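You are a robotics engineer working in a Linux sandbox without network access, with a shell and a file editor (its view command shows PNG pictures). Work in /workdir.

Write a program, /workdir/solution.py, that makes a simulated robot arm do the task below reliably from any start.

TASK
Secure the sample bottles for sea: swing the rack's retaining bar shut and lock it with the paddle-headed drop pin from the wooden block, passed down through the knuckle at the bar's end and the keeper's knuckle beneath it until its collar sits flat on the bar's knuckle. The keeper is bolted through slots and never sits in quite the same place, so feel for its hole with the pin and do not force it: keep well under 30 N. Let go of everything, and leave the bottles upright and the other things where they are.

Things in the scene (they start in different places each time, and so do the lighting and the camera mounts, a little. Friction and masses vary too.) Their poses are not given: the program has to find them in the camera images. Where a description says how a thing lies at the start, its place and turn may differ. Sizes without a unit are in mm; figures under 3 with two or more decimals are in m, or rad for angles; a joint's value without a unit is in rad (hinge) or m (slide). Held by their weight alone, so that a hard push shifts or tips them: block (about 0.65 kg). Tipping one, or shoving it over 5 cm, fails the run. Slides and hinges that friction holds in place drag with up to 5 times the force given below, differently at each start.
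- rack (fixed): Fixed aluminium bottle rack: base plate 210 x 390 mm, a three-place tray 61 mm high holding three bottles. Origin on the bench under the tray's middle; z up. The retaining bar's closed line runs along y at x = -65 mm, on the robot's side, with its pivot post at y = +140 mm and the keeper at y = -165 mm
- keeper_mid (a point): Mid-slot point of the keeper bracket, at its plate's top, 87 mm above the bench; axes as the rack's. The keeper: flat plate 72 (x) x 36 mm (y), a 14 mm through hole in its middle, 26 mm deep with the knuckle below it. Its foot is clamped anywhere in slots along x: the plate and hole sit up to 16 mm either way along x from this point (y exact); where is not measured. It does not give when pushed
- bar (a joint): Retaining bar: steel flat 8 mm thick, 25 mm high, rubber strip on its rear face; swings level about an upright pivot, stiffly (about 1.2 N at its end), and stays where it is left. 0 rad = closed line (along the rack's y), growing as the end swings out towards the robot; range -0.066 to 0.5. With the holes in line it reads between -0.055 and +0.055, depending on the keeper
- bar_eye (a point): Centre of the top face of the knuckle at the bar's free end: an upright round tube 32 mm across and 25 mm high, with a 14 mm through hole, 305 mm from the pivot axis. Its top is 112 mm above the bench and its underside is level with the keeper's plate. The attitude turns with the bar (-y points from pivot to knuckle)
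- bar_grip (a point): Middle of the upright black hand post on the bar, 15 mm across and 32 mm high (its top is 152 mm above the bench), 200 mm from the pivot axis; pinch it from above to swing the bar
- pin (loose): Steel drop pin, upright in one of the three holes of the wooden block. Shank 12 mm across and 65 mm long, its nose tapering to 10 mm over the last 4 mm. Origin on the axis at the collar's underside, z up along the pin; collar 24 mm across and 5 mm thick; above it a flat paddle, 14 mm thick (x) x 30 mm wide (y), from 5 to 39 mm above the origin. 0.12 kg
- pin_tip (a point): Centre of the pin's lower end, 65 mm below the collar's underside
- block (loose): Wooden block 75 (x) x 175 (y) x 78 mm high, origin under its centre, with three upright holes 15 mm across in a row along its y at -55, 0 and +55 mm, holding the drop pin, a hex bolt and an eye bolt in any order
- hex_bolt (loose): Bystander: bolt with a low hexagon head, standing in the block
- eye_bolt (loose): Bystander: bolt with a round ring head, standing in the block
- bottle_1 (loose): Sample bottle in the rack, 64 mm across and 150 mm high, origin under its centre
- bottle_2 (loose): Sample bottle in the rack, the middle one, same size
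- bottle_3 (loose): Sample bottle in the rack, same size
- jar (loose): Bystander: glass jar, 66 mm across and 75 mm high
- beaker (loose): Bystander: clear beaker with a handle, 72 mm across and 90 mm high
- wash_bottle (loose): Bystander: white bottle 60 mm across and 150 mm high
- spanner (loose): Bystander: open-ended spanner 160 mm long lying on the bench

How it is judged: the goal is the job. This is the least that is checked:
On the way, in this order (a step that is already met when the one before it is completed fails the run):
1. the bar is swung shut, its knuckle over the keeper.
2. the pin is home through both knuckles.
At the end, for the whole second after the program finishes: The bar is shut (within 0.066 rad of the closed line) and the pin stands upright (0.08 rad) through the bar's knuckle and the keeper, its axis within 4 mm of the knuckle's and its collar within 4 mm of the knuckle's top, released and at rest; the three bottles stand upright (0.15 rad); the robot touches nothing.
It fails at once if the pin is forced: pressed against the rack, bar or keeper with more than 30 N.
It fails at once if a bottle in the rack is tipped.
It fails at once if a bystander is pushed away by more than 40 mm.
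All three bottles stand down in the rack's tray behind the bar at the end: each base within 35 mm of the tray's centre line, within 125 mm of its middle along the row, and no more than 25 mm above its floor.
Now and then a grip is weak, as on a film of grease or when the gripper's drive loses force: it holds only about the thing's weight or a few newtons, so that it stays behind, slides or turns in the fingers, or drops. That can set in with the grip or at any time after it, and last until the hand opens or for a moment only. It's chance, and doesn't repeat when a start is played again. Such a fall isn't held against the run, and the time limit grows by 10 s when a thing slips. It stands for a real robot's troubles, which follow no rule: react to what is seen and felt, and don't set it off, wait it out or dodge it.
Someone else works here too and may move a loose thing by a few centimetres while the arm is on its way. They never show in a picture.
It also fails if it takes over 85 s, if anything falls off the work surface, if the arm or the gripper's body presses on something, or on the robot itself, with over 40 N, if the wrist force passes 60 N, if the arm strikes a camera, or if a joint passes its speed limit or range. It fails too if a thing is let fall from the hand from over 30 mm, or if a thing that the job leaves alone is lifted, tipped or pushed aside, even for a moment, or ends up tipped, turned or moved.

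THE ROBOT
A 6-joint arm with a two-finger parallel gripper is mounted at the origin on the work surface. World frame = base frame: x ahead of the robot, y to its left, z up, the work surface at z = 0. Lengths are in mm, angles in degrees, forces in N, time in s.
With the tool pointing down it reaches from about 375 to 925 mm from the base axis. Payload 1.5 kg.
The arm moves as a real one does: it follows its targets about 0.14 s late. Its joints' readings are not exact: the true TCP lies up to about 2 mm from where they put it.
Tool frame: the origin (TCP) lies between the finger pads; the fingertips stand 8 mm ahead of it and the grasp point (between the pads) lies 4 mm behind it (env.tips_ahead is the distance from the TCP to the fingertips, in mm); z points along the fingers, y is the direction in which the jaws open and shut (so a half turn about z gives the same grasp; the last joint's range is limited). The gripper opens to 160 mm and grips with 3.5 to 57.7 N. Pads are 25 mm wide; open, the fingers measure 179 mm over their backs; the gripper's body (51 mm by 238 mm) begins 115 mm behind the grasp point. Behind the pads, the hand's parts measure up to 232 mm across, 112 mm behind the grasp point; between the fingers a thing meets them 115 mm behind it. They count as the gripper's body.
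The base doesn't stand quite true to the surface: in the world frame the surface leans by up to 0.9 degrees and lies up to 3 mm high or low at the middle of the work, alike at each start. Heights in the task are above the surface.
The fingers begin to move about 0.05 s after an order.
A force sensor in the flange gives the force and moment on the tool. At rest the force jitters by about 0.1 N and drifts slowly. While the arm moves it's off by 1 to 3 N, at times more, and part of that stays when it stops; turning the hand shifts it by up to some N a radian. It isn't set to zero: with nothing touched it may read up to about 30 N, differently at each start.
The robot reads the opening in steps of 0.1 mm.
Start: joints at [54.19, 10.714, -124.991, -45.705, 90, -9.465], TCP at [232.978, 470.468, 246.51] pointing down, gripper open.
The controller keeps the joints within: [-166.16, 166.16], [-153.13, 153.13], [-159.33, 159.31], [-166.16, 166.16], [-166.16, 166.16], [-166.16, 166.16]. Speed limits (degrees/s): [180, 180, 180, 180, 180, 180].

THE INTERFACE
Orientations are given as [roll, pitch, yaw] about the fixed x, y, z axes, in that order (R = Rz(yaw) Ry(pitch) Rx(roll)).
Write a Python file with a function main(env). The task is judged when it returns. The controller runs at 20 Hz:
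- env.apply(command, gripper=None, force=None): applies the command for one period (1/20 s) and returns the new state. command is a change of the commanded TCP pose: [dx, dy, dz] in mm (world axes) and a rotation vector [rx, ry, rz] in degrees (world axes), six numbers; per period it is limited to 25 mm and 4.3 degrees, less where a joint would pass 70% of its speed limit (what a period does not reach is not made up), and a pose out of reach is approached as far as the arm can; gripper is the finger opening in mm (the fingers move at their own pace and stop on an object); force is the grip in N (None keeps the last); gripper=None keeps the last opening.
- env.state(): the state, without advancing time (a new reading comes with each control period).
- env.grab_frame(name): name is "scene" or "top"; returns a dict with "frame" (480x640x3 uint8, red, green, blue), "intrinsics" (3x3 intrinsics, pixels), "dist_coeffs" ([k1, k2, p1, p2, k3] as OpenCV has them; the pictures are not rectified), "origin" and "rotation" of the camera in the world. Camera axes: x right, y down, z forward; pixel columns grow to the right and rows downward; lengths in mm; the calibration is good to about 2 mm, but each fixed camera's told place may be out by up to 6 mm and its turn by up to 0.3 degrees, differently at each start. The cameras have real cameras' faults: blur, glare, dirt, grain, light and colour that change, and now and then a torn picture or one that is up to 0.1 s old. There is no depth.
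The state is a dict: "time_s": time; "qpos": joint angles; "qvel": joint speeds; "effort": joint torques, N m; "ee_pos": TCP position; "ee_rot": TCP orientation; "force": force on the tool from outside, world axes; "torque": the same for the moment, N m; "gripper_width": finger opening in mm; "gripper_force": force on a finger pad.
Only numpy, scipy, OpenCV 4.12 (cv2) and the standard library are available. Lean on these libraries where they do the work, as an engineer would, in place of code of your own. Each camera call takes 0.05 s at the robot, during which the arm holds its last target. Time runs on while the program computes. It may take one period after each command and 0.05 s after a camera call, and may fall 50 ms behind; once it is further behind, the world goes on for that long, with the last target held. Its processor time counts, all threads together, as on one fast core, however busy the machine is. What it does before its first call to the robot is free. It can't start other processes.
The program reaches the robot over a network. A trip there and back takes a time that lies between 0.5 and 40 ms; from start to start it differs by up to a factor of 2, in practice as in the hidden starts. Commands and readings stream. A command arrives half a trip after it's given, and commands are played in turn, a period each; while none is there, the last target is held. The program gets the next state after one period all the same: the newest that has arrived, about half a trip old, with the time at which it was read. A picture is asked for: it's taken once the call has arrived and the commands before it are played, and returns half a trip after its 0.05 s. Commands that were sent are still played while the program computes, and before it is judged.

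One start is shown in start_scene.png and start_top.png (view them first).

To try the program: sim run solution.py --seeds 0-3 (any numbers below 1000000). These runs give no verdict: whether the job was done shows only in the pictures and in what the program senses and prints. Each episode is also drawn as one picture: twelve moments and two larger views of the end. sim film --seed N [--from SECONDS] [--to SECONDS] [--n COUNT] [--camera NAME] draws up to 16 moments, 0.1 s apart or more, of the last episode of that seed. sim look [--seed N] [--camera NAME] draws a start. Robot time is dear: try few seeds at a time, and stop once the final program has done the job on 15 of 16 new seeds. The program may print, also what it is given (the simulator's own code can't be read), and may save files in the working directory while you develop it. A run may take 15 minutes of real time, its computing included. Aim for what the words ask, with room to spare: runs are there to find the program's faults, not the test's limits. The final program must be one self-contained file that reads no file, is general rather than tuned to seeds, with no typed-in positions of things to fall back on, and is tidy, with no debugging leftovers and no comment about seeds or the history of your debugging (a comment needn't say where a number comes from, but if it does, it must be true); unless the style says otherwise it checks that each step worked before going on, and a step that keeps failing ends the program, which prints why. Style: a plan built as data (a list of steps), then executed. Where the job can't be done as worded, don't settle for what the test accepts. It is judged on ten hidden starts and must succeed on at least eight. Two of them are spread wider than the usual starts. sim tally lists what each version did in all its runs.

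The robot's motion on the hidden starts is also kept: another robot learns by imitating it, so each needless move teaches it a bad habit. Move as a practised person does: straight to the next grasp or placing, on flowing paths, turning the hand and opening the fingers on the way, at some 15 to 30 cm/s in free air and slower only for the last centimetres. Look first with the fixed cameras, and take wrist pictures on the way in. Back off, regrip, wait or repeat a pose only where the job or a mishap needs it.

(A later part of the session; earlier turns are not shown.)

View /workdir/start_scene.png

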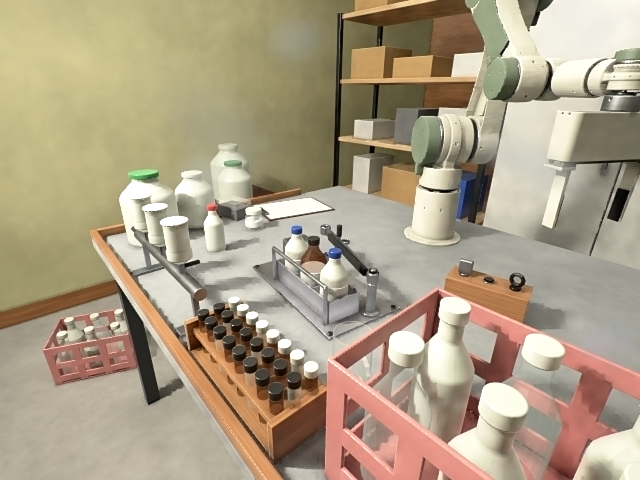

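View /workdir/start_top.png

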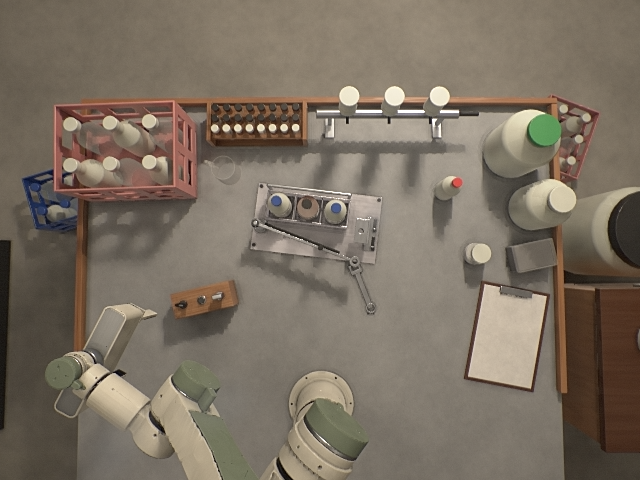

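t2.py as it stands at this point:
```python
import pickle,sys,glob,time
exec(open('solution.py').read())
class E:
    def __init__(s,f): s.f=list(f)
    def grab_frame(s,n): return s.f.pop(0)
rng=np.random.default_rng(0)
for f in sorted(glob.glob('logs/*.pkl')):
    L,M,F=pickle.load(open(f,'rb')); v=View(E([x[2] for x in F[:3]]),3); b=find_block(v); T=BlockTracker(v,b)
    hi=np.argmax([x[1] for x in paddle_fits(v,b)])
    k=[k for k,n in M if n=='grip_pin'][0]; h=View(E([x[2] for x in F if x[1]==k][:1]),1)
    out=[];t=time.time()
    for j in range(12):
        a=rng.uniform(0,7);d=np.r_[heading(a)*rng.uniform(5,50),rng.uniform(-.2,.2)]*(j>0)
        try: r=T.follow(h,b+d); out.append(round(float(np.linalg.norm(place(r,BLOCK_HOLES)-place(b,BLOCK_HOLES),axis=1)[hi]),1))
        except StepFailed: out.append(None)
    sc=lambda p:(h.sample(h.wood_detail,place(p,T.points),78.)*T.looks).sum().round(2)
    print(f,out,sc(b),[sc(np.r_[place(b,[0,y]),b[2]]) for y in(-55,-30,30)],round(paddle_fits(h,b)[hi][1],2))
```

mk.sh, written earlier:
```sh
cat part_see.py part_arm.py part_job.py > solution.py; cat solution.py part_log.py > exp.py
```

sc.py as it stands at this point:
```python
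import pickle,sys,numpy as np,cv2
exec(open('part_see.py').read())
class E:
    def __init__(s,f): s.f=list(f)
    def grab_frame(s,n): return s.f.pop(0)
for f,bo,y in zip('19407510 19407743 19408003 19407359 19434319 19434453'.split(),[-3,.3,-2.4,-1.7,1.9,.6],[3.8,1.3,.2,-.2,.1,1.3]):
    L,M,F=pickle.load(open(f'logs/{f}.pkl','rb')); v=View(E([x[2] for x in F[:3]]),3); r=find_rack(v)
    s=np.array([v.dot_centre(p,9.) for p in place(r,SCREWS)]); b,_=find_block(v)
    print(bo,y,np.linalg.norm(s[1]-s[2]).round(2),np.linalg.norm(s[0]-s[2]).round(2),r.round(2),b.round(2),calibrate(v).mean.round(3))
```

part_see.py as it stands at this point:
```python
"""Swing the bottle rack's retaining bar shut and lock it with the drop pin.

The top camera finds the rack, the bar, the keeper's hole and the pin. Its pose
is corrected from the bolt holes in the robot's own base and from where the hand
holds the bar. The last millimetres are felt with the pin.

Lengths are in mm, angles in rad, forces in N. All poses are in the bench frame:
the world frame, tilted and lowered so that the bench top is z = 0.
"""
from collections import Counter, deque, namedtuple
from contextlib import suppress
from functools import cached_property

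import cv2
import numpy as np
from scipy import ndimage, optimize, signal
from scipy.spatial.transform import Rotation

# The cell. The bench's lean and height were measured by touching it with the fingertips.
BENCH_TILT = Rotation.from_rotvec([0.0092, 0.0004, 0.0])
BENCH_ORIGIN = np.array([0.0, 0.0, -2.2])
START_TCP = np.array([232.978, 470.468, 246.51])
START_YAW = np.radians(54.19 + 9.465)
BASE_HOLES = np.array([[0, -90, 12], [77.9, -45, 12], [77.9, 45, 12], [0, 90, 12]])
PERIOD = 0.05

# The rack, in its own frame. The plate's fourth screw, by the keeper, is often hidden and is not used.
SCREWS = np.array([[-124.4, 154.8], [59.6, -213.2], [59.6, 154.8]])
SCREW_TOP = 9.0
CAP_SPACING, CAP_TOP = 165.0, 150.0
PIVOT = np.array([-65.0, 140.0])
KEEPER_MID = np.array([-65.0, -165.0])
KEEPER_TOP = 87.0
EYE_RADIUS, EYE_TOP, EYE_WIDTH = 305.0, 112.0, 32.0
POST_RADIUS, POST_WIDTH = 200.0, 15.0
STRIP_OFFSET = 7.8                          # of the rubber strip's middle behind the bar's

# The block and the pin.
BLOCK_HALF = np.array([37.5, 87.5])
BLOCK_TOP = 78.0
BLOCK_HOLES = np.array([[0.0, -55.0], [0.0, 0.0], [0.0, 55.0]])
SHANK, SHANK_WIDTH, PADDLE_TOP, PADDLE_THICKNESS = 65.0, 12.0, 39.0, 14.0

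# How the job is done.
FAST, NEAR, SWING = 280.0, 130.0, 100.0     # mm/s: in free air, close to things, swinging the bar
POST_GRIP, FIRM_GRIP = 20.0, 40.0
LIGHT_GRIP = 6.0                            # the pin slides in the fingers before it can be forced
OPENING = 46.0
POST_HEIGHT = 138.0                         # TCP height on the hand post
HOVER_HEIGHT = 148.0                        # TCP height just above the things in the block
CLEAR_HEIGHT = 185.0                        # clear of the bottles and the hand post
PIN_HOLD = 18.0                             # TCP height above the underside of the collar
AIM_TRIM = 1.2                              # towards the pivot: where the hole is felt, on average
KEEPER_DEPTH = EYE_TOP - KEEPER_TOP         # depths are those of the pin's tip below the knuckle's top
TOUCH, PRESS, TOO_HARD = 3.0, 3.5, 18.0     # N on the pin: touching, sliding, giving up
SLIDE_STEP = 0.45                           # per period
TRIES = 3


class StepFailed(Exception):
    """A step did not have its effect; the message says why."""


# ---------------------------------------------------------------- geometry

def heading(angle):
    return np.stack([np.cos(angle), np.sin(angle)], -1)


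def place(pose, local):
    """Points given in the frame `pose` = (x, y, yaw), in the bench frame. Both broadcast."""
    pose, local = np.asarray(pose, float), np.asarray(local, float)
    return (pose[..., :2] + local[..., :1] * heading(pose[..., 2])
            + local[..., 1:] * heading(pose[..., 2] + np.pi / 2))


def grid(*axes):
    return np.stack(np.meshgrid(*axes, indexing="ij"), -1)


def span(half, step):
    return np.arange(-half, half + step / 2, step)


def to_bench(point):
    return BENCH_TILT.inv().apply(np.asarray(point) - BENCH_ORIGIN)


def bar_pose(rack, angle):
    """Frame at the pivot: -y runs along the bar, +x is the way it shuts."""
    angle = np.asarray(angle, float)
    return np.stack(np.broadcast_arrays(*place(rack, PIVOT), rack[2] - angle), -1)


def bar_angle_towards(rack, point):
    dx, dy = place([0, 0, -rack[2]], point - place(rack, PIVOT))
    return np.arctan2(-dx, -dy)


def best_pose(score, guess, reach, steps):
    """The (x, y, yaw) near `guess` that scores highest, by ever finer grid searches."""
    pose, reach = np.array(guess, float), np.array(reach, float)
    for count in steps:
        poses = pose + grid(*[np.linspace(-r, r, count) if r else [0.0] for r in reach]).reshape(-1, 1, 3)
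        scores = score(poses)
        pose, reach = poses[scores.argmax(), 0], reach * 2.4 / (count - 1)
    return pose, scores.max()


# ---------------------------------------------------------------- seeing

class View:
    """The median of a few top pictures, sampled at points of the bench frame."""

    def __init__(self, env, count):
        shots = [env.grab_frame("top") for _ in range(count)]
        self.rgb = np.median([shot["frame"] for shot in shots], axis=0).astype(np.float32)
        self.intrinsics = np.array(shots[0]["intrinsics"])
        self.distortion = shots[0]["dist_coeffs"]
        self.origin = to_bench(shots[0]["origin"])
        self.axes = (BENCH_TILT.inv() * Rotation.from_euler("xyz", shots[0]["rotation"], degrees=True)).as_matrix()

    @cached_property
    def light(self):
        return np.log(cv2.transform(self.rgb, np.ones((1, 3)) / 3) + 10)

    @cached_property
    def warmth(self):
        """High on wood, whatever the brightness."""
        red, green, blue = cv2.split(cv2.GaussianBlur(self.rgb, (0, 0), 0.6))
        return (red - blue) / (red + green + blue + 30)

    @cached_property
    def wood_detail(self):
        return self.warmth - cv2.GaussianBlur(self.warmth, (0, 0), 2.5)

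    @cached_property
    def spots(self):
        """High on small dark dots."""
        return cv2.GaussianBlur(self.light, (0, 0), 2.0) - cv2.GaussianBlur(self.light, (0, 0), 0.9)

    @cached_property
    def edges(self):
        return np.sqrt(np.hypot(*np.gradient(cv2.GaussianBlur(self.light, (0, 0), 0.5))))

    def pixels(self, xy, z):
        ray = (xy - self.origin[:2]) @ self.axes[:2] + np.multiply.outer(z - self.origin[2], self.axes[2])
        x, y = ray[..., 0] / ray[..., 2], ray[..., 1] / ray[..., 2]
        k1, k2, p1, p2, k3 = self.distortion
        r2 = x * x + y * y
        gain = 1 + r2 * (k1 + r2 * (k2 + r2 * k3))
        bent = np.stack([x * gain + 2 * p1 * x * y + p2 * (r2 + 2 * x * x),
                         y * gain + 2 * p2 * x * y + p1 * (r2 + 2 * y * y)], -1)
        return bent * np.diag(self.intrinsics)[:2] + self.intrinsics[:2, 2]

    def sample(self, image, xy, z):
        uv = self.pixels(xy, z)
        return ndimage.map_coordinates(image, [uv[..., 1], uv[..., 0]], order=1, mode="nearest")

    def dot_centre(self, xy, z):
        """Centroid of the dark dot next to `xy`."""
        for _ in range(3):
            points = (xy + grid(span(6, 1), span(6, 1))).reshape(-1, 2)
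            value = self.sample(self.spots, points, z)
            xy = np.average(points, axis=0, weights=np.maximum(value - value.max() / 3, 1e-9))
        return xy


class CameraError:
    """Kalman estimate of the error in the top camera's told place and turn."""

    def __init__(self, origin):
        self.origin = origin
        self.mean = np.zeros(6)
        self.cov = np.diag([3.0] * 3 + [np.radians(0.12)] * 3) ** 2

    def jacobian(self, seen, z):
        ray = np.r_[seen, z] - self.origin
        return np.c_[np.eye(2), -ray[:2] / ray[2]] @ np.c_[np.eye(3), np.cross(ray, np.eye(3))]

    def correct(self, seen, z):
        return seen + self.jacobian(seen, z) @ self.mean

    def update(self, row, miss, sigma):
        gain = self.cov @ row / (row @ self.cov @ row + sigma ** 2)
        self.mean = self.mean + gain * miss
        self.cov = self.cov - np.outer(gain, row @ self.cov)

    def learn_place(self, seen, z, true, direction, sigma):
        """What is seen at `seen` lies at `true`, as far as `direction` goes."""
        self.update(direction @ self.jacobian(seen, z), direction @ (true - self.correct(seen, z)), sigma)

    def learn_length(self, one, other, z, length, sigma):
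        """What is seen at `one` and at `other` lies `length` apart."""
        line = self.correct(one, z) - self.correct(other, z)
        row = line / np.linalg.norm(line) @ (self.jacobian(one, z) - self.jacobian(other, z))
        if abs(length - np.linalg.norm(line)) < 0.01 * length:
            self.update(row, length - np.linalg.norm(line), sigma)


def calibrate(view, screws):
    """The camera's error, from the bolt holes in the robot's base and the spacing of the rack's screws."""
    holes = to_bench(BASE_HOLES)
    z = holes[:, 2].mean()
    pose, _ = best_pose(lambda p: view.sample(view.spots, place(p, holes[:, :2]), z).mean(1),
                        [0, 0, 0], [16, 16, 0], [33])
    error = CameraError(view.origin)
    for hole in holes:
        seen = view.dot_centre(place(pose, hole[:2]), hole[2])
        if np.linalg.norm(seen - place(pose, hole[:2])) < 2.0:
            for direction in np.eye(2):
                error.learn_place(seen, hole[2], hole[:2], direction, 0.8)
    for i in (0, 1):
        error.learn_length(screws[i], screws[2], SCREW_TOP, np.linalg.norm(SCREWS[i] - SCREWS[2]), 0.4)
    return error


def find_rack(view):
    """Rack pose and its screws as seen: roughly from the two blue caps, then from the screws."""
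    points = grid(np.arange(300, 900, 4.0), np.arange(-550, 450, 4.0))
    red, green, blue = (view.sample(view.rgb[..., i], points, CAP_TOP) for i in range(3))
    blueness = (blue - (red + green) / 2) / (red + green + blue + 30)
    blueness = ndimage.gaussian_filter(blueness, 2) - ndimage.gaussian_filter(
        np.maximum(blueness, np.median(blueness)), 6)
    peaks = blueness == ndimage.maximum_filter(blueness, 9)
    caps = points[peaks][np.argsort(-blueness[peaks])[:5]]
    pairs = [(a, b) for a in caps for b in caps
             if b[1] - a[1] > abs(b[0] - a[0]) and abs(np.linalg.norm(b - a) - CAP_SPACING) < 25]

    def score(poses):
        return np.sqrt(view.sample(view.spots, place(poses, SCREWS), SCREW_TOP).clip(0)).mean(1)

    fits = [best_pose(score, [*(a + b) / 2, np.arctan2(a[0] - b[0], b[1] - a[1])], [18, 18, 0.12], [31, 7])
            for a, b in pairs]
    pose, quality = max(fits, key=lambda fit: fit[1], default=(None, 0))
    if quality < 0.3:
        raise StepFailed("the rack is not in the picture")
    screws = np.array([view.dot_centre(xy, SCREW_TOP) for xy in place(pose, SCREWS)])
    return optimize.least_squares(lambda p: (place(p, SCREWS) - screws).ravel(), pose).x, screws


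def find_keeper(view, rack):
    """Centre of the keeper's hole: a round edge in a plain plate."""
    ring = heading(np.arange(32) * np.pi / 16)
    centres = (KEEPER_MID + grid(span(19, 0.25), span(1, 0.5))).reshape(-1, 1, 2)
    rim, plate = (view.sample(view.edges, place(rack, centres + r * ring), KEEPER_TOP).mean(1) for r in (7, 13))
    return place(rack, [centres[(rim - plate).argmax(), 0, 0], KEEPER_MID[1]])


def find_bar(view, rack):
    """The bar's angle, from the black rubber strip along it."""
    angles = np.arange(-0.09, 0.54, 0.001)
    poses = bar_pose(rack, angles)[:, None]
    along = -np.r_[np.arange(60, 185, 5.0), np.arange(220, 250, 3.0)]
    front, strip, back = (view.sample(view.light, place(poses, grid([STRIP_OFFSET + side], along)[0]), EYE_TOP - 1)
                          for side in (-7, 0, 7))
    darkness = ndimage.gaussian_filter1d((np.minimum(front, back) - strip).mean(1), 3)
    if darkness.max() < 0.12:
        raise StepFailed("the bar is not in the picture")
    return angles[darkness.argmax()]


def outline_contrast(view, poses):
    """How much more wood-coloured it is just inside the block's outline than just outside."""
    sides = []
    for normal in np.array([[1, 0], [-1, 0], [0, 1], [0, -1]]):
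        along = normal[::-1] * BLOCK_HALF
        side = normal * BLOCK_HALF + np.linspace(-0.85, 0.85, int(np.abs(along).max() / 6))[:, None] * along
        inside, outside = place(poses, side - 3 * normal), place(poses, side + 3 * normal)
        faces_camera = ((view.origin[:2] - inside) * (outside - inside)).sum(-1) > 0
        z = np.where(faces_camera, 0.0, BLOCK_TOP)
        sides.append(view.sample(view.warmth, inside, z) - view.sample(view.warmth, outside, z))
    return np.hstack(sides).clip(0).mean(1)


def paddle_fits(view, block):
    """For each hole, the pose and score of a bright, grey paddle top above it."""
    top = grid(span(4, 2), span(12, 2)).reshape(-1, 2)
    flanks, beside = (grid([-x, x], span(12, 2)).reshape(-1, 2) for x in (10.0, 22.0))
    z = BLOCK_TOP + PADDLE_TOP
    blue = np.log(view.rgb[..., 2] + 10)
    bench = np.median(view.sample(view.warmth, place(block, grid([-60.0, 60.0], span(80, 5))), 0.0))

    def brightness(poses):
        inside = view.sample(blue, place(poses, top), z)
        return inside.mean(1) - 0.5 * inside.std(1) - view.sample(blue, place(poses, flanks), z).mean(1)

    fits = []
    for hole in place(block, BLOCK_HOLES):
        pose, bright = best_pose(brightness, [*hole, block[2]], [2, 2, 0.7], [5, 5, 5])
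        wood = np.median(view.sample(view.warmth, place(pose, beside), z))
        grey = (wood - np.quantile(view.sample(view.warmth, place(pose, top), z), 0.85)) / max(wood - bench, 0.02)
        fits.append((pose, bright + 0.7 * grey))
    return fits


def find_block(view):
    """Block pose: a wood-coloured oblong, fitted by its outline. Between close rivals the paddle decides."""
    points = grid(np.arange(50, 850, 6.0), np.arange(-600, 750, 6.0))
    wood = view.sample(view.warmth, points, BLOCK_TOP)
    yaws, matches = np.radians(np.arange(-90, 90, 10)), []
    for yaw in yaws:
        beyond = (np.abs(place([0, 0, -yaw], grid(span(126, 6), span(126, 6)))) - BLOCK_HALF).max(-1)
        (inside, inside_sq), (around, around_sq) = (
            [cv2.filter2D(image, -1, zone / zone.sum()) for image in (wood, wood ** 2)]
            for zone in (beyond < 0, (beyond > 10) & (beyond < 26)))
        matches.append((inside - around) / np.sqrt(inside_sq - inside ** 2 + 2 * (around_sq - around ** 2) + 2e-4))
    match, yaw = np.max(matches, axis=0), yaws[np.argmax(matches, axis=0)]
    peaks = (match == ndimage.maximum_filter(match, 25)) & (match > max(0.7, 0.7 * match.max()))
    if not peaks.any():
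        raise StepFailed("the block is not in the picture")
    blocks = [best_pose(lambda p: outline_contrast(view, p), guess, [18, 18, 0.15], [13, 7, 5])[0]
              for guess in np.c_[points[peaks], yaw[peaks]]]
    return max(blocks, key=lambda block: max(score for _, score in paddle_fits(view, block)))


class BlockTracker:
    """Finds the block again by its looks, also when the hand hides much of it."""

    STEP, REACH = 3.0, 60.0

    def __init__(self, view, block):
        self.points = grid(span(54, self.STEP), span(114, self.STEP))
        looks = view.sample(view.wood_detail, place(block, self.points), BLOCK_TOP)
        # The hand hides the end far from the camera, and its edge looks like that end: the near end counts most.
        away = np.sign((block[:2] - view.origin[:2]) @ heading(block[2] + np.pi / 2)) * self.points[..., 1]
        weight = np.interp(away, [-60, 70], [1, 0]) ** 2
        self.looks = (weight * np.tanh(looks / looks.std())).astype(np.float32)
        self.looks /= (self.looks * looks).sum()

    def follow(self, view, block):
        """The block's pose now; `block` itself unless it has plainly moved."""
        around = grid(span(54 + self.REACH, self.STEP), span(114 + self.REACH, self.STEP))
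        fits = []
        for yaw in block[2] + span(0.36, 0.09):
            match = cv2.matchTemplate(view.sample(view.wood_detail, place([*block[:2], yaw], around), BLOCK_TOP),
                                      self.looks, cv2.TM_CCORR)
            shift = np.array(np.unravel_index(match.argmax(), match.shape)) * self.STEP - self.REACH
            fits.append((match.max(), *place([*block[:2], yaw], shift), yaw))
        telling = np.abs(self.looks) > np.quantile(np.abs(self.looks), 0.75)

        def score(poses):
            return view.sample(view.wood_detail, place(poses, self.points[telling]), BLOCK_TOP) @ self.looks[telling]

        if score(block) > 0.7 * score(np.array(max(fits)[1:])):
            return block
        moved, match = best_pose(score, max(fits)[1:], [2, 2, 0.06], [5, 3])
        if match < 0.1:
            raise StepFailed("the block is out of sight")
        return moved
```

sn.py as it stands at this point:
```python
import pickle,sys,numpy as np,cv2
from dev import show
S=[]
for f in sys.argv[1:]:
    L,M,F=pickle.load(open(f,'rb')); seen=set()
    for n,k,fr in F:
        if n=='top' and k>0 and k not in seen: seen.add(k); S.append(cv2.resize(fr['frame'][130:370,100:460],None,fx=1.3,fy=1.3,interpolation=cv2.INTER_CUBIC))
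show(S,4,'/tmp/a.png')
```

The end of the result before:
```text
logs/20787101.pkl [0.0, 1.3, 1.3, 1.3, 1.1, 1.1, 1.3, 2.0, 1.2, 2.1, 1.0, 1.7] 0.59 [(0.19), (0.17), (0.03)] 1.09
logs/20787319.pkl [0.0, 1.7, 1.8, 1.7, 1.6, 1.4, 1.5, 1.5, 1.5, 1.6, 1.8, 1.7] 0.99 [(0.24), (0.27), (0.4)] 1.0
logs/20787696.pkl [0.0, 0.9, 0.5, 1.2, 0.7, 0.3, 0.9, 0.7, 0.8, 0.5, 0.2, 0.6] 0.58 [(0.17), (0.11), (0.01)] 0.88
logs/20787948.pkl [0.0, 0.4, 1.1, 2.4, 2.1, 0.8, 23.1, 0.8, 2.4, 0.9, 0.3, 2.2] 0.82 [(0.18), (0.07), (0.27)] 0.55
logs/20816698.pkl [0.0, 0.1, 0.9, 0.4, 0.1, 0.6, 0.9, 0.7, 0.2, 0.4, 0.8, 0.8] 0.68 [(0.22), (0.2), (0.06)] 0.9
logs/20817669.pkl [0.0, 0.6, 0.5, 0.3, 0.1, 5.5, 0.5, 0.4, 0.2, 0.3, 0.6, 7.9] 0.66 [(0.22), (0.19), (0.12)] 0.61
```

```bash
cd /workdir; python3 - <<'E'
s=open('part_see.py').read()
a=s.index("        if score(block) > 0.7"); b=s.index("        if match < 0.1")
s=s[:a]+'''        moved, match = best_pose(score, max(fits)[1:], [2, 2, 0.06], [5, 3])
'''+s[b:]
s=s.replace('''            raise StepFailed("the block is out of sight")
        return moved
''','''            raise StepFailed("the block is out of sight")
        return block if score(block) > 0.85 * match else moved
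''')
open('part_see.py','w').write(s)
E
sh mk.sh; sed -i 's/range(12)/range(20)/' t2.py; python3 t2.py | sed 's/np.float32//g'
cat > f8.py <<'E'

_rd=Arm.read
def _read(a,st):
    _rd(a,st); e=a.env
    if e.step=='carry_pin' and e.n>8 and sum(m[1]=='carry_pin' for m in e.M)==1 and e.n<22: a.pad_force=8
Arm.read=_read
def FAULT(s,g):
    if s.step=='carry_pin' and sum(m[1]=='carry_pin' for m in s.M)==1 and 12<s.n<17 and g[0]==0: return [17,g[1]]
    return g
E
cat exp.py f8.py > e8.py; mkdir -p old; mv logs/* old; (sim run e8.py --seeds 1036; sim run exp.py --seeds 1036,1037) 2>&1| grep -v 'drawn\|printed' | sed 's/peaks.*limit)://'
```

```text
logs/20787101.pkl [0.0, 1.3, 1.3, 1.3, 1.1, 1.1, 1.3, 2.0, 1.2, 2.1, 1.0, 1.7, 1.2, 1.6, 0.9, 0.8, 2.1, 0.6, 1.1, 1.4] 0.59 [(0.19), (0.17), (0.03)] 1.09
logs/20787319.pkl [0.0, 1.6, 1.8, 1.7, 1.8, 1.3, 1.0, 1.1, 2.1, 1.1, 1.5, 1.4, 1.8, 1.2, 1.8, 1.9, 2.2, 1.9, 1.6, 1.3] 0.99 [(0.24), (0.27), (0.4)] 1.0
logs/20787696.pkl [0.0, 1.0, 0.5, 0.7, 0.6, 1.0, 0.1, 0.5, 0.2, 1.3, 0.7, 0.2, 1.0, 0.4, 0.7, 1.1, 0.3, 0.9, 0.5, 0.7] 0.58 [(0.17), (0.11), (0.01)] 0.88
logs/20787948.pkl [0.0, 0.2, 0.9, 2.8, 2.8, 9.6, 0.4, 1.6, 2.6, 2.7, 2.0, 0.3, 0.8, 1.9, 1.3, 1.0, 1.2, 1.4, 1.7, 3.2] 0.82 [(0.18), (0.07), (0.27)] 0.55
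logs/20816698.pkl [0.0, 0.8, 0.7, 0.8, 0.9, 0.5, 0.2, 0.3, 0.5, 1.2, 0.8, 0.8, 1.3, 0.6, 0.5, 0.9, 0.9, 0.7, 0.6, 0.4] 0.68 [(0.22), (0.2), (0.06)] 0.9
logs/20817669.pkl [0.0, 0.6, 0.3, 0.5, 0.4, 0.7, 0.1, 0.6, 0.6, 0.6, 0.5, 0.3, 0.4, 0.5, 0.2, 0.5, 0.2, 0.1, 0.3, 0.4] 0.66 [(0.22), (0.19), (0.12)] 0.61
seed 1036: ran (22.3 s, 0.25 s of it while the program computed)
   {'wrist_N': 21.88, 'joint_speed': 0.26}
    logs/20923877.pkl
    Could not carry the pin to the bar: the grip went weak.
      gap 1.5 | knuckle [-0.1 -0.1] | keeper [ 2.4 -0.2] | seat 65.2 dlen 0.0
    The bar is shut and the pin is home.
1 run
seed 1036: ran (21.25 s, 0.25 s of it while the program computed)
   {'wrist_N': 9.6, 'joint_speed': 0.26}
    logs/20952208.pkl
      gap 1.5 (slide d0.0 0.9s) | knuckle [0.2 2.8] | keeper [2.4 2.8] | seat 64.6 dlen -0.5
    The bar is shut and the pin is home.
seed 1037: ran (19.83 s, 0.35 s of it while the program computed)
   {'wrist_N': 8.24, 'joint_speed': 0.31}
    logs/20951637.pkl
      gap 1.1 | knuckle [-0.  -0.2] | keeper [ 2.1 -0.3] | seat 65.4 dlen 0.0
    The bar is shut and the pin is home.
2 run
```

```bash
cd /workdir; sim run solution.py --seeds 5000-5015 2>&1| grep -v 'printed' | sed 's/peaks.*limit)://'; python3 - <<'E'
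import cv2,glob,numpy as np
S=[cv2.imread(sorted(glob.glob(f'/workdir/pics/film_*_{s}.png'))[-1]) for s in range(5000,5016)]
S=[cv2.resize(i[830:990,730:970],None,fx=1.9,fy=1.9,interpolation=cv2.INTER_CUBIC) for i in S]
cv2.imwrite('/tmp/a.png',np.vstack([np.hstack(S[k:k+4]) for k in range(0,16,4)]))
E
```

View /tmp/a.png

```text
seed 5000: ran (13.6 s, 0.27 s of it while the program computed)
   {'wrist_N': 10.4, 'joint_speed': 0.25}
    Could not carry the pin to the bar: the grip went weak.
    Could not carry the pin to the bar: the grip went weak.
    Could not carry the pin to the bar: the grip went weak.
    Giving up: 3 tries at this step have failed.
seed 5001: ran (19.55 s, 0.25 s of it while the program computed)
   {'wrist_N': 11.27, 'joint_speed': 0.29}
    The bar is shut and the pin is home.
seed 5002: ran (21.15 s, 0.28 s of it while the program computed)
   {'wrist_N': 10.98, 'joint_speed': 0.23}
    The bar is shut and the pin is home.
seed 5003: ran (19.67 s, 0.27 s of it while the program computed)
   {'wrist_N': 11.29, 'joint_speed': 0.24}
    The bar is shut and the pin is home.
seed 5004: ran (18.23 s, 0.25 s of it while the program computed)
   {'wrist_N': 10.81, 'joint_speed': 0.26}
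    The bar is shut and the pin is home.
seed 5005: ran (20.27 s, 0.28 s of it while the program computed)
   {'wrist_N': 8.15, 'joint_speed': 0.24}
    The bar is shut and the pin is home.
seed 5006: ran (19.63 s, 0.24 s of it while the program computed)
   {'wrist_N': 9.51, 'joint_speed': 0.23}
    The bar is shut and the pin is home.
seed 5007: ran (20.69 s, 0.23 s of it while the program computed)
   {'wrist_N': 11.06, 'joint_speed': 0.27}
    The bar is shut and the pin is home.
seed 5008: ran (18.82 s, 0.24 s of it while the program computed)
   {'wrist_N': 9.05, 'joint_speed': 0.27}
    The bar is shut and the pin is home.
seed 5009: ran (19.47 s, 0.25 s of it while the program computed)
   {'wrist_N': 10.86, 'joint_speed': 0.28}
    The bar is shut and the pin is home.
seed 5010: ran (21.28 s, 0.24 s of it while the program computed)
   {'wrist_N': 11.63, 'joint_speed': 0.23}
    The bar is shut and the pin is home.
seed 5011: ran (21.34 s, 0.26 s of it while the program computed)
   {'wrist_N': 11.93, 'joint_speed': 0.23}
    The bar is shut and the pin is home.
seed 5012: ran (18.57 s, 0.25 s of it while the program computed)
   {'wrist_N': 11.9, 'joint_speed': 0.26}
    The bar is shut and the pin is home.
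seed 5013: ran (19.54 s, 0.23 s of it while the program computed)
   {'wrist_N': 12.77, 'joint_speed': 0.22}
    The bar is shut and the pin is home.
seed 5014: ran (19.71 s, 0.24 s of it while the program computed)
   {'wrist_N': 12.16, 'joint_speed': 0.3}
    The bar is shut and the pin is home.
seed 5015: ran (21.1 s, 0.27 s of it while the program computed)
   {'wrist_N': 11.94, 'joint_speed': 0.21}
    The bar is shut and the pin is home.
seed 5000 drawn, picture: /workdir/pics/film_150_5000.png
seed 5001 drawn, picture: /workdir/pics/film_150_5001.png
seed 5002 drawn, picture: /workdir/pics/film_150_5002.png
seed 5003 drawn, picture: /workdir/pics/film_150_5003.png
seed 5004 drawn, picture: /workdir/pics/film_150_5004.png
seed 5005 drawn, picture: /workdir/pics/film_150_5005.png
seed 5006 drawn, picture: /workdir/pics/film_150_5006.png
seed 5007 drawn, picture: /workdir/pics/film_150_5007.png
seed 5008 drawn, picture: /workdir/pics/film_150_5008.png
seed 5009 drawn, picture: /workdir/pics/film_150_5009.png
seed 5010 drawn, picture: /workdir/pics/film_150_5010.png
seed 5011 drawn, picture: /workdir/pics/film_150_5011.png
seed 5012 drawn, picture: /workdir/pics/film_150_5012.png
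seed 5013 drawn, picture: /workdir/pics/film_150_5013.png
seed 5014 drawn, picture: /workdir/pics/film_150_5014.png
seed 5015 drawn, picture: /workdir/pics/film_150_5015.png
16 run
```

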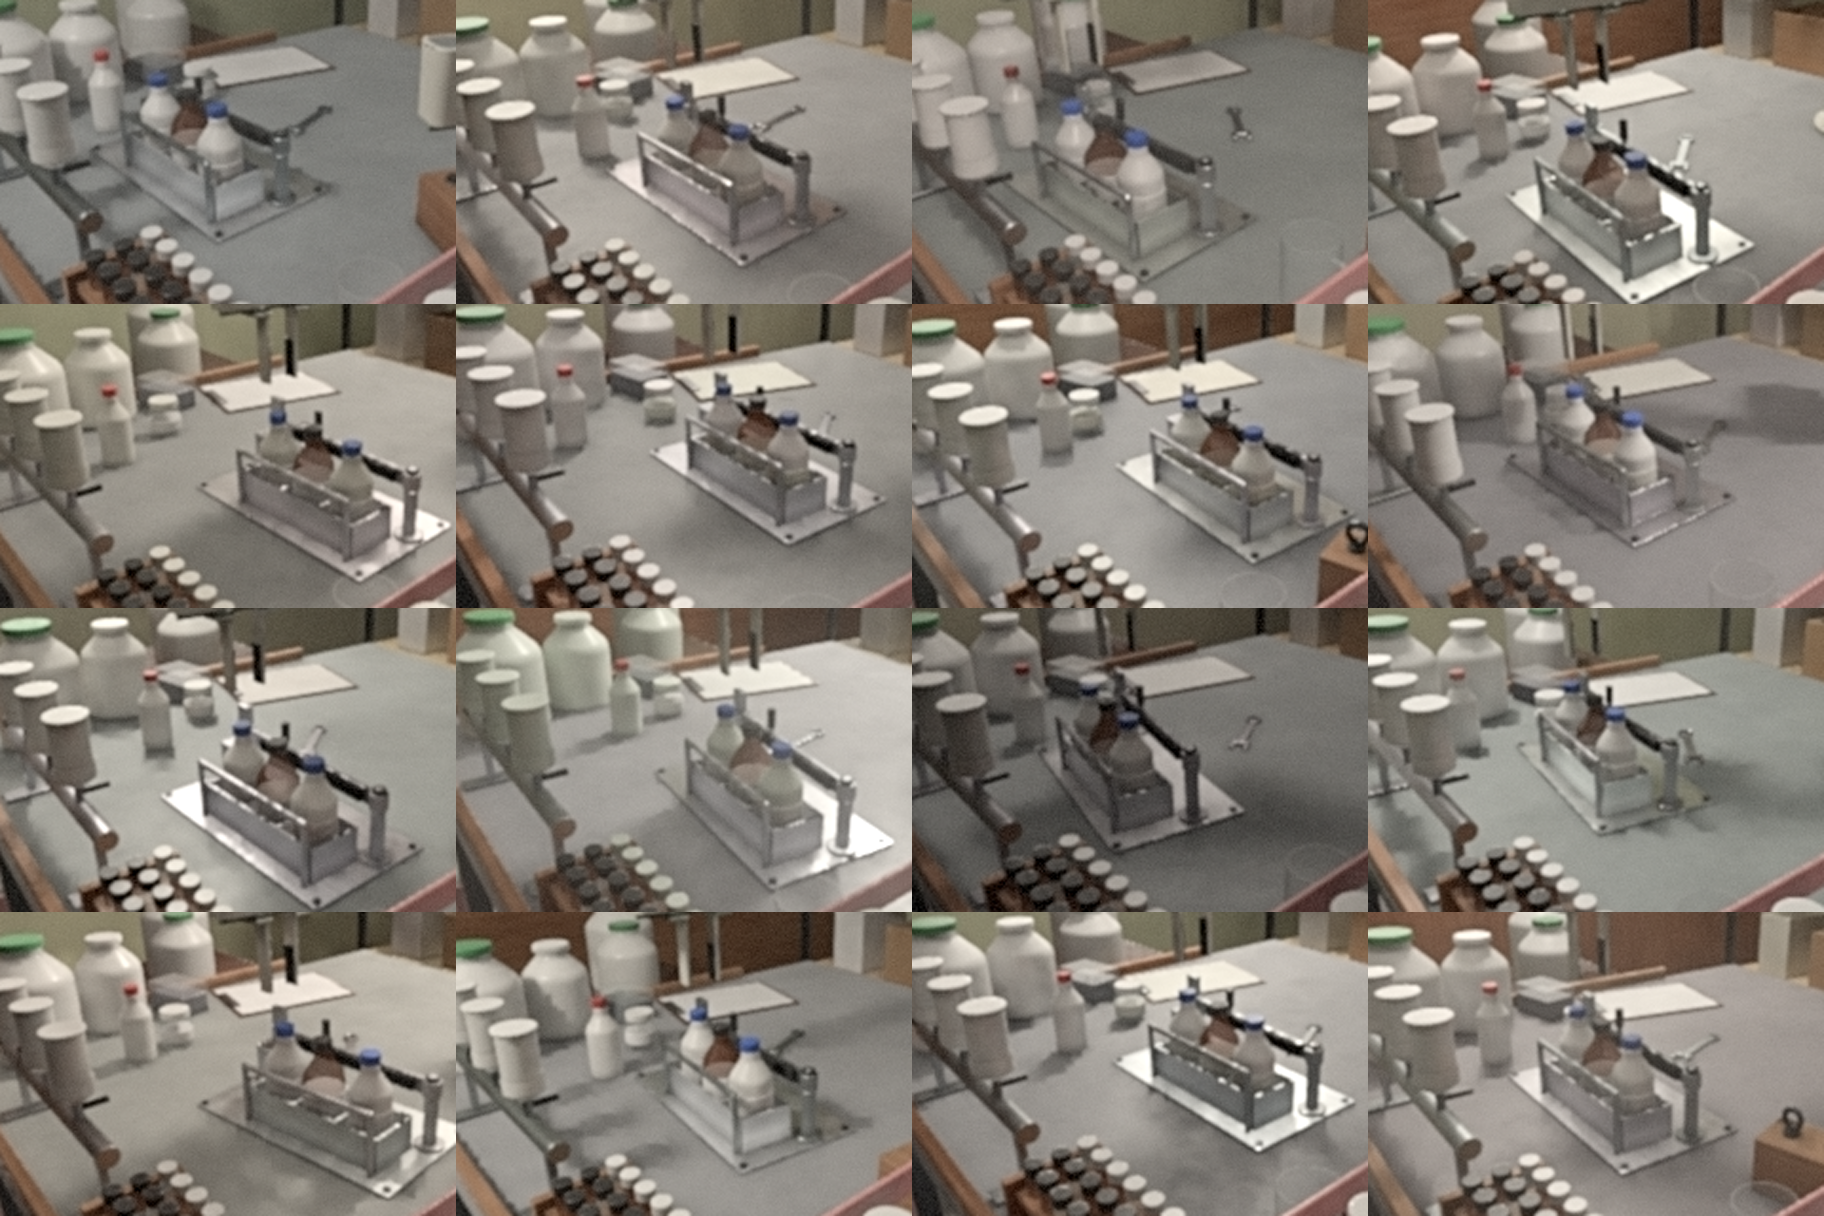

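```bash
cd /workdir && cat part_job.py && cat part_arm.py && sim tally | tail -20
```

```text


# ---------------------------------------------------------------- the job

def search_steps(corners, yaw):
    """Even sideways steps through `corners`, given as (across the bar, along the bar) from the start."""
    corners = place([0, 0, yaw], np.vstack([[0, 0], corners]))
    distance = np.r_[0, np.cumsum(np.linalg.norm(np.diff(corners, axis=0), axis=1))]
    marks = np.arange(0, distance[-1], SLIDE_STEP)
    return iter(np.diff([np.interp(marks, distance, axis) for axis in corners.T]).T)


# Over the knuckle: a small spiral, then strokes along the bar, which is the way the pin can turn in the
# fingers. The strokes go towards the pivot first, because the other way the tip can slide off the rim.
SPIRAL_TURN = np.linspace(0, 3.5 * np.pi, 50)
KNUCKLE_SEARCH = np.vstack([heading(-SPIRAL_TURN) * 0.44 * SPIRAL_TURN[:, None],
                            [[0, 12], [2.6, 12], [2.6, -10], [0, -10], [0, -4], [-2.6, -4], [-2.6, 12],
                             [-5.2, 9], [-5.2, -8], [-2.6, -10], [-2.6, -4], [5.2, -8], [5.2, 9]]])
# On the keeper: to and fro, taking the bar along.
KEEPER_SEARCH = np.array([[5, 0], [-6, 0], [12, 0], [-13, 0], [24, 0], [-24, 0]])


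class Job:
    """The steps of the plan, their recoveries, and what has been found out so far."""

    def __init__(self, env):
        self.env = env
        self.arm = Arm(env)
        self.view = None
        self.post_left_at = None
        self.pin_drawn = False

    # Where things are

    def on_bar(self, angle, radius, z):
        """Hand pose over the bar at `radius` from the pivot, jaws across it."""
        bar = bar_pose(self.rack, angle)
        return np.r_[self.camera.correct(place(bar, [0, -radius]), EYE_TOP), z, bar[2]]

    def on_pin(self, z):
        """Hand pose over the pin in the block, jaws across the paddle."""
        xy = self.camera.correct(place(self.block, BLOCK_HOLES[self.pin_hole]), BLOCK_TOP)
        return np.r_[xy, z, (self.block[2] + self.paddle_turn + 1.45) % np.pi - 1.45]

    @property
    def bar_gap(self):
        """How far the bar's knuckle has yet to go to stand over the keeper's hole."""
        return (self.bar_angle - self.shut_angle) * EYE_RADIUS

    @property
    def bar_is_shut(self):
        return abs(self.bar_gap) < 7.0

    @property
    def holds_pin(self):
        return abs(self.arm.width - PADDLE_THICKNESS) < 3.0

    @property
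    def depth(self):
        return EYE_TOP + self.pin_length - self.arm.position[2]

    # Looking

    def survey_rack(self):
        self.view = View(self.env, 3)
        self.rack, screws = find_rack(self.view)
        self.camera = calibrate(self.view, screws)
        self.shut_angle = bar_angle_towards(self.rack, find_keeper(self.view, self.rack))

    def survey_bar_and_pin(self):
        self.bar_angle = find_bar(self.view, self.rack)
        self.block = find_block(self.view)
        self.tracker = BlockTracker(self.view, self.block)
        fits = paddle_fits(self.view, self.block)
        hole = np.argmax([score for _, score in fits])
        paddle, score = fits[hole]
        if score < 0.5 or (self.pin_drawn and hole != self.pin_hole):
            raise StepFailed("the pin is not in the block")
        self.pin_hole, self.paddle_turn = hole, paddle[2] - self.block[2]

    def glance(self):
        """One picture, to notice if the block has been moved. If so, look well: has the paddle left its place?"""
        self.view = View(self.env, 1)
        if self.tracker.follow(self.view, self.block) is self.block:
            return
        self.view = View(self.env, 3)
        moved = self.tracker.follow(self.view, self.block)
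        here, there = (paddle_fits(self.view, block)[self.pin_hole][1] for block in (self.block, moved))
        if here < max(there, 0.7):
            self.block = moved

    # The bar

    def grip_post(self):
        arm = self.arm
        above, on = (self.on_bar(self.bar_angle, POST_RADIUS, z) for z in (CLEAR_HEIGHT + 15, POST_HEIGHT))
        arm.follow(arm.over_to(above, CLEAR_HEIGHT) + [(on, NEAR)], width=OPENING - 6)
        arm.tare()
        if not arm.pinch(POST_WIDTH, POST_GRIP, 25):
            raise StepFailed("the hand post is not between the fingers")

    def swing_bar(self):
        arm = self.arm
        angles = np.linspace(self.bar_angle, self.shut_angle, 8)[1:]
        arm.follow([(self.on_bar(angle, POST_RADIUS, POST_HEIGHT), SWING) for angle in angles],
                   guard=lambda: arm.limit_force(30, "swinging the bar"))
        self.glance()
        arm.hold(1)
        self.post_left_at = arm.position[:2] if abs(arm.width - POST_WIDTH) < 1.5 else None
        arm.release()

    def check_bar(self):
        """See where the bar was left. The hand knew where it left the post, which corrects the camera."""
        self.bar_angle = find_bar(self.view, self.rack)
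        bar = bar_pose(self.rack, self.bar_angle)
        left_at, self.post_left_at = self.post_left_at, None
        if not self.bar_is_shut:
            raise StepFailed(f"the bar stands {self.bar_gap:.0f} mm from the keeper's hole")
        if left_at is not None:
            self.camera.learn_place(place(bar, [0, -POST_RADIUS]), EYE_TOP, left_at, heading(bar[2]), 0.5)

    # Fetching the pin

    def reach_pin(self):
        arm = self.arm
        above = self.on_pin(CLEAR_HEIGHT + 10)
        arm.follow(arm.over_to(above, above[2]) + [(self.on_pin(HOVER_HEIGHT), NEAR)], width=OPENING, blend=7)
        self.glance()

    def grip_pin(self):
        arm = self.arm
        grasp = self.on_pin(BLOCK_TOP + PIN_HOLD)
        if np.linalg.norm(grasp[:2] - arm.target[:2]) > 4:
            arm.follow([(self.on_pin(HOVER_HEIGHT), NEAR)])
        arm.tare()
        arm.follow([(grasp, 100.0)], guard=lambda: arm.limit_force(10, "reaching for the pin"), blend=6)
        if not arm.pinch(PADDLE_THICKNESS, FIRM_GRIP, 12):
            raise StepFailed("the paddle is not between the fingers")
        self.pin_aside = (grasp[:2] - arm.position[:2]) @ heading(grasp[3] + np.pi / 2)
        self.pin_length = arm.position[2] - BLOCK_TOP + SHANK

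    def check_held(self):
        """If the pin is gone, open and stop going down at once, so as not to press on its top."""
        arm = self.arm
        if not self.holds_pin:
            rise = np.clip(arm.position[2] + 2 - arm.target[2], 0, 20)
            arm.send(arm.target + [0, 0, rise, 0], OPENING, POST_GRIP)
            raise StepFailed("the pin slipped from the fingers")

    def check_carried(self):
        """A grip that goes weak can still be mended while the pin is in its hole."""
        self.check_held()
        if self.arm.pad_force < FIRM_GRIP / 2 and self.arm.target[2] < BLOCK_TOP + self.pin_length - 8:
            raise StepFailed("the grip went weak")

    def over_knuckle(self, tip_height):
        return self.on_bar(self.bar_angle, EYE_RADIUS + self.pin_aside - AIM_TRIM, tip_height + self.pin_length)

    def carry_pin(self):
        """Draw the pin and carry it over, stopping well short in case it has slid down in the fingers."""
        arm = self.arm
        self.pin_drawn = True
        above = self.over_knuckle(CLEAR_HEIGHT)
        arm.follow([(arm.target + [0, 0, SHANK, 0], NEAR)] + arm.over_to(above, above[2])
                   + [(self.over_knuckle(EYE_TOP + 26), NEAR)], guard=self.check_carried)

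    # Feeling the pin home

    def ease(self, bar_yields):
        """A small step away from the sideways force on the pin, leaving out the way the bar should yield."""
        force = self.arm.force[:2]
        if bar_yields:
            along = heading(self.arm.target[3] + np.pi / 2)
            force = (force @ along) * along
        size = max(np.linalg.norm(force), 1.0)
        return force / size * min(0.05 * (size - 1.0), 0.4)

    def press(self, sideways):
        """One period of resting the tip lightly on what is beneath it."""
        arm = self.arm
        arm.nudge(sideways, np.clip(0.06 * (arm.force[2] - PRESS), -0.25, 0.5), FIRM_GRIP)
        self.check_held()
        arm.limit_force(TOO_HARD, "feeling for the hole")

    def lower(self, depth, speed, grip, drift=0.0):
        """Lower the tip to `depth`, moving `drift` sideways each period; false if it comes to rest first."""
        arm = self.arm
        while EYE_TOP + self.pin_length - arm.target[2] < depth:
            ease = self.ease(7 < self.depth < KEEPER_DEPTH + 4) if self.depth > 0 else np.zeros(2)
            arm.nudge(drift + ease, -speed * PERIOD, grip)
            self.check_held()
            if arm.force[2] > TOUCH + 0.25 * np.linalg.norm(arm.force[:2]):
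                met_at = self.depth
                arm.nudge([0, 0], arm.position[2] - 0.7 - arm.target[2])
                arm.hold(2)
                if self.depth < met_at + 0.7:
                    return False
        return True

    def slide(self, steps, in_knuckle):
        """Slide the tip lightly along `steps` until it sinks."""
        arm = self.arm
        levels = deque([self.depth], maxlen=15)
        for step in steps:
            self.press(step + self.ease(True) if in_knuckle else step)
            levels.append(self.depth)
            if self.depth > np.median(levels) + 0.5:
                arm.nudge(arm.position[:2] - arm.target[:2], 0)
                return
        raise StepFailed("the pin found no hole")

    def meets_wall(self, direction):
        """Whether a short move that way is stopped."""
        arm = self.arm
        start = arm.target
        for _ in range(16):
            arm.nudge(0.4 * direction, 0)
            met = arm.force[:2] @ direction < -3.0
            if met:
                break
        arm.send(start)
        return met

    def enter_knuckle(self):
        steps = search_steps(KNUCKLE_SEARCH, self.arm.target[3])
        self.arm.tare()
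        free = self.lower(-4, 25, FIRM_GRIP)
        if free:
            self.arm.tare()
        while not (free and self.lower(10, 15, FIRM_GRIP)):
            if self.depth < 2.5:
                self.pin_length -= self.depth
            self.slide(steps, in_knuckle=False)
            free = True
        outwards = heading(self.arm.target[3] - np.pi / 2)
        beyond = (self.arm.target - self.over_knuckle(0))[:2] @ outwards
        if beyond > 5 and not self.meets_wall(outwards):
            self.pin_aside += beyond - (EYE_WIDTH + SHANK_WIDTH) / 2
            raise StepFailed("the pin slid off the outside of the knuckle")

    def enter_keeper(self):
        """Take the bar over what is left of its way while going down, then feel for the keeper's hole."""
        yaw = self.arm.target[3]
        play = np.clip((self.arm.target - self.over_knuckle(0))[:2] @ heading(yaw), -1.5, 1.5)
        lag = np.sign(self.bar_gap) if abs(self.bar_gap) > 1 else 0.0
        way = self.bar_gap + lag - play
        steps = search_steps(KEEPER_SEARCH * (1 if way > 0 else -1), yaw)
        self.bar_angle = self.shut_angle
        periods, speed = 9, 16
        free = self.lower(10 + periods * speed * PERIOD, speed, FIRM_GRIP, way / periods * heading(yaw))
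        free = free and self.lower(KEEPER_DEPTH - 3, 30, LIGHT_GRIP)
        while not (free and self.lower(KEEPER_DEPTH + 11, 17, LIGHT_GRIP)):
            self.slide(steps, in_knuckle=True)
            free = True

    def seat_pin(self):
        """Lower until the collar lands. In the light grip the pin may creep down, so that comes a little early."""
        if self.lower(SHANK - 3, 40, LIGHT_GRIP) and self.lower(SHANK + 12, 9, LIGHT_GRIP):
            raise StepFailed("the collar met nothing")
        if self.depth < SHANK - 9:
            raise StepFailed(f"the pin stops {SHANK - self.depth:.0f} mm early")

    def let_go(self):
        arm = self.arm
        arm.release()
        arm.follow([(arm.target + [0, 0, 60, 0], 1.5 * NEAR)])
        arm.hold(2)

    # Recoveries. Each returns the step to go on from.

    def start_over(self):
        return Job.survey_rack

    def look_again(self):
        """Let go, clear the camera's view and take new pictures."""
        arm = self.arm
        arm.release()
        arm.follow(arm.over_to(arm.home, CLEAR_HEIGHT + 15))
        self.view = View(self.env, 3)
        return Job.survey_bar_and_pin

    def put_back(self, height):
        """Lower the pin into the block until it lands or slips. A grip that has come back is made light."""
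        arm = self.arm
        while arm.target[2] > height:
            self.check_held()
            arm.nudge([0, 0], -30 * PERIOD, LIGHT_GRIP if arm.pad_force > FIRM_GRIP / 2 else None)
            arm.limit_force(9, "putting the pin back")

    def retake_from_block(self):
        """While the tip is still in the block, the pin can be gripped anew there."""
        arm = self.arm
        grasp = self.on_pin(BLOCK_TOP + PIN_HOLD)
        if np.linalg.norm(arm.position - grasp[:3]) > SHANK - 3:
            return self.look_again()
        with suppress(StepFailed):
            self.put_back(grasp[2])
        arm.release()
        arm.hold(3)
        return Job.grip_pin

    def retry_knuckle(self):
        if not self.holds_pin:
            return self.retake_from_knuckle()
        arm = self.arm
        arm.follow([(arm.target + [0, 0, max(self.depth, 0) + 12, 0], 60.0), (self.over_knuckle(EYE_TOP + 12), 60.0)])
        return Job.enter_knuckle

    def retake_from_knuckle(self):
        """Let the pin stand, on the keeper or at home, and feel for its paddle at those two heights."""
        arm = self.arm
        depths = [SHANK, KEEPER_DEPTH] if self.depth > KEEPER_DEPTH + 10 else [KEEPER_DEPTH, SHANK]
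        if self.depth < 5:
            arm.follow([(self.over_knuckle(EYE_TOP + 5), 60.0)])
        self.pin_length = SHANK + PIN_HOLD
        for depth in depths:
            arm.send(arm.target, OPENING, POST_GRIP)
            arm.release()
            arm.hold(4)
            arm.tare()
            arm.follow([(np.r_[arm.target[:2], EYE_TOP + self.pin_length - depth, arm.target[3]], 60.0)],
                       guard=lambda: arm.limit_force(10, "reaching for the pin"))
            if arm.pinch(PADDLE_THICKNESS, POST_GRIP, 25):
                return Job.enter_keeper
        return self.look_again()


Step = namedtuple("Step", "name action recovery skip_if", defaults=[None])

PLAN = [
    Step("find the rack and the keeper's hole", Job.survey_rack, Job.start_over),
    Step("find the bar and the pin", Job.survey_bar_and_pin, Job.look_again),
    Step("pinch the hand post", Job.grip_post, Job.look_again, skip_if="bar_is_shut"),
    Step("swing the bar shut", Job.swing_bar, Job.look_again, skip_if="bar_is_shut"),
    Step("go to the pin", Job.reach_pin, Job.look_again),
    Step("check that the bar is shut", Job.check_bar, Job.look_again),
    Step("pinch the paddle", Job.grip_pin, Job.look_again),
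    Step("carry the pin to the bar", Job.carry_pin, Job.retake_from_block),
    Step("feel into the bar's knuckle", Job.enter_knuckle, Job.retry_knuckle),
    Step("feel into the keeper", Job.enter_keeper, Job.retake_from_knuckle),
    Step("seat the collar", Job.seat_pin, Job.retake_from_knuckle),
    Step("let go", Job.let_go, Job.look_again),
]


def main(env):
    job = Job(env)
    actions = [step.action for step in PLAN]
    failures = Counter()
    index = 0
    while index < len(PLAN):
        step = PLAN[index]
        try:
            if not (step.skip_if and getattr(job, step.skip_if)):
                step.action(job)
            index += 1
        except StepFailed as failure:
            print(f"Could not {step.name}: {failure}.")
            failures[step.name] += 1
            try:
                if failures[step.name] >= TRIES:
                    raise StepFailed(f"{TRIES} tries at this step have failed")
                index = actions.index(step.recovery(job))
            except StepFailed as reason:
                print(f"Giving up: {reason}.")
                return
    print("The bar is shut and the pin is home.")


# ---------------------------------------------------------------- moving

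class Arm:
    """The hand, pointing straight down at the bench. A pose is (x, y, z, direction of the jaws)."""

    def __init__(self, env):
        self.env = env
        self.sent_position = START_TCP
        self.sent_rotation = Rotation.from_euler("xyz", [np.pi, 0, START_YAW])
        self.home = self.target = np.r_[to_bench(START_TCP), START_YAW - np.pi / 2]
        self.readings = deque(maxlen=5)
        self.read(env.state())
        self.tare()

    def read(self, state):
        self.position = to_bench(state["ee_pos"])
        self.width, self.pad_force = state["gripper_width"], state["gripper_force"]
        self.readings.append(np.array(state["force"]))

    def tare(self):
        self.bias = np.median(self.readings, axis=0)

    @property
    def force(self):
        return self.readings[-1] - self.bias

    def send(self, pose, width=None, grip=None):
        """Aim at `pose` for one period."""
        position = BENCH_TILT.apply(pose[:3]) + BENCH_ORIGIN
        rotation = BENCH_TILT * Rotation.from_euler("xyz", [np.pi, 0, pose[3] + np.pi / 2])
        turn = (rotation * self.sent_rotation.inv()).as_rotvec(degrees=True)
        self.read(self.env.apply(np.r_[position - self.sent_position, turn], gripper=width, force=grip))
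        self.target, self.sent_position, self.sent_rotation = np.array(pose, float), position, rotation

    def nudge(self, xy, z, grip=None):
        self.send(self.target + np.r_[xy, z, 0], grip=grip)

    def hold(self, periods):
        for _ in range(periods):
            self.send(self.target)

    def follow(self, legs, width=None, guard=None, blend=8):
        """Run through `legs` of (pose, speed), rounding off the corners. `guard` is called each period."""
        poses, times = [self.target], [0.0]
        for pose, speed in legs:
            move = pose - poses[-1]
            times.append(times[-1] + max(np.linalg.norm(move[:3]) / speed, abs(move[3]) / 1.1, 1e-3))
            poses.append(pose)
        clock = np.arange(2 - blend, times[-1] / PERIOD + blend) * PERIOD
        window = signal.windows.hann(blend + 2)[1:-1]
        for pose in np.transpose([np.convolve(np.interp(clock, times, axis), window / window.sum(), "valid")
                                  for axis in np.transpose(poses)]):
            self.send(pose, width)
            if guard:
                guard()

    def over_to(self, pose, height):
        """Legs that rise to `height`, cross to `pose` and bow outwards rather than pass too near the base."""
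        start = np.r_[self.target[:2], max(height, self.target[2]), self.target[3]]
        poses = np.linspace(start, pose, 13)[1:]
        radius = np.hypot(poses[:, 0], poses[:, 1])
        poses[:, :2] *= np.maximum(min(430.0, np.hypot(*start[:2]), radius[-1]) / radius, 1)[:, None]
        return [(start, 1.5 * NEAR)] + [(p, FAST) for p in poses]

    def limit_force(self, limit, doing):
        """Above `limit`, take back the motion that the arm has not yet made, and fail."""
        if np.linalg.norm(self.force) > limit:
            back = np.clip(self.position - self.target[:3], -14, 14)
            self.nudge(back[:2], back[2])
            raise StepFailed(f"met too much resistance while {doing}")

    def pinch(self, thickness, grip, limit):
        """Close the fingers; true if they end on something of that thickness."""
        for period in range(24):
            before = self.width
            self.send(self.target, 0.0, grip)
            self.limit_force(limit, "closing the fingers")
            if period > 3 and before - self.width < 0.15:
                break
        return abs(self.width - thickness) < 2.0

    def release(self):
        """Open the fingers far enough to be clear; they finish opening on the way."""
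        clear = min(self.width + 12, OPENING - 2)
        for _ in range(20):
            if self.width > clear:
                return
            self.send(self.target, OPENING)
        raise StepFailed("the fingers do not open")
versions 1-7: 45 runs
version 8, e3.py: 2 runs, on seeds 10,13; peak wrist force 12 N, highest fall 78 mm, largest shift of a thing to be left alone 3 mm
version 9, e3.py: 1 runs, on seeds 10; peak wrist force 9 N, highest fall 0 mm, largest shift of a thing to be left alone 3 mm
version 10, e4.py: 1 runs, on seeds 13; peak wrist force 12 N, highest fall 0 mm, largest shift of a thing to be left alone 0 mm
version 11, e5.py: 1 runs, on seeds 9; peak wrist force 10 N, highest fall 0 mm, largest shift of a thing to be left alone 0 mm
version 12, exp.py: 12 runs, on seeds 24-35; peak wrist force 12 N, highest fall 0 mm, largest shift of a thing to be left alone 6 mm
version 13, cap2.py: 60 runs, on seeds 1000-1059; peak wrist force 0 N, highest fall 0 mm, largest shift of a thing to be left alone 0 mm
version 14, e6.py: 2 runs, on seeds 25-26; peak wrist force 12 N, highest fall 0 mm, largest shift of a thing to be left alone 3 mm
version 15, e7.py: 1 runs, on seeds 27; peak wrist force 13 N, highest fall 0 mm, largest shift of a thing to be left alone 3 mm
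version 16, exp.py: 6 runs, on seeds 1000-1001,1036-1039; peak wrist force 32 N, highest fall 14 mm, largest shift of a thing to be left alone 8 mm
version 17, e8.py: 1 runs, on seeds 1036; peak wrist force 22 N, highest fall 17 mm, largest shift of a thing to be left alone 3 mm
version 18, exp.py: 2 runs, on seeds 1036-1037; peak wrist force 10 N, highest fall 0 mm, largest shift of a thing to be left alone 1 mm
version 19, solution.py as it stands: 16 runs, on seeds 5000-5015; peak wrist force 13 N, highest fall 0 mm, largest shift of a thing to be left alone 4 mm
```

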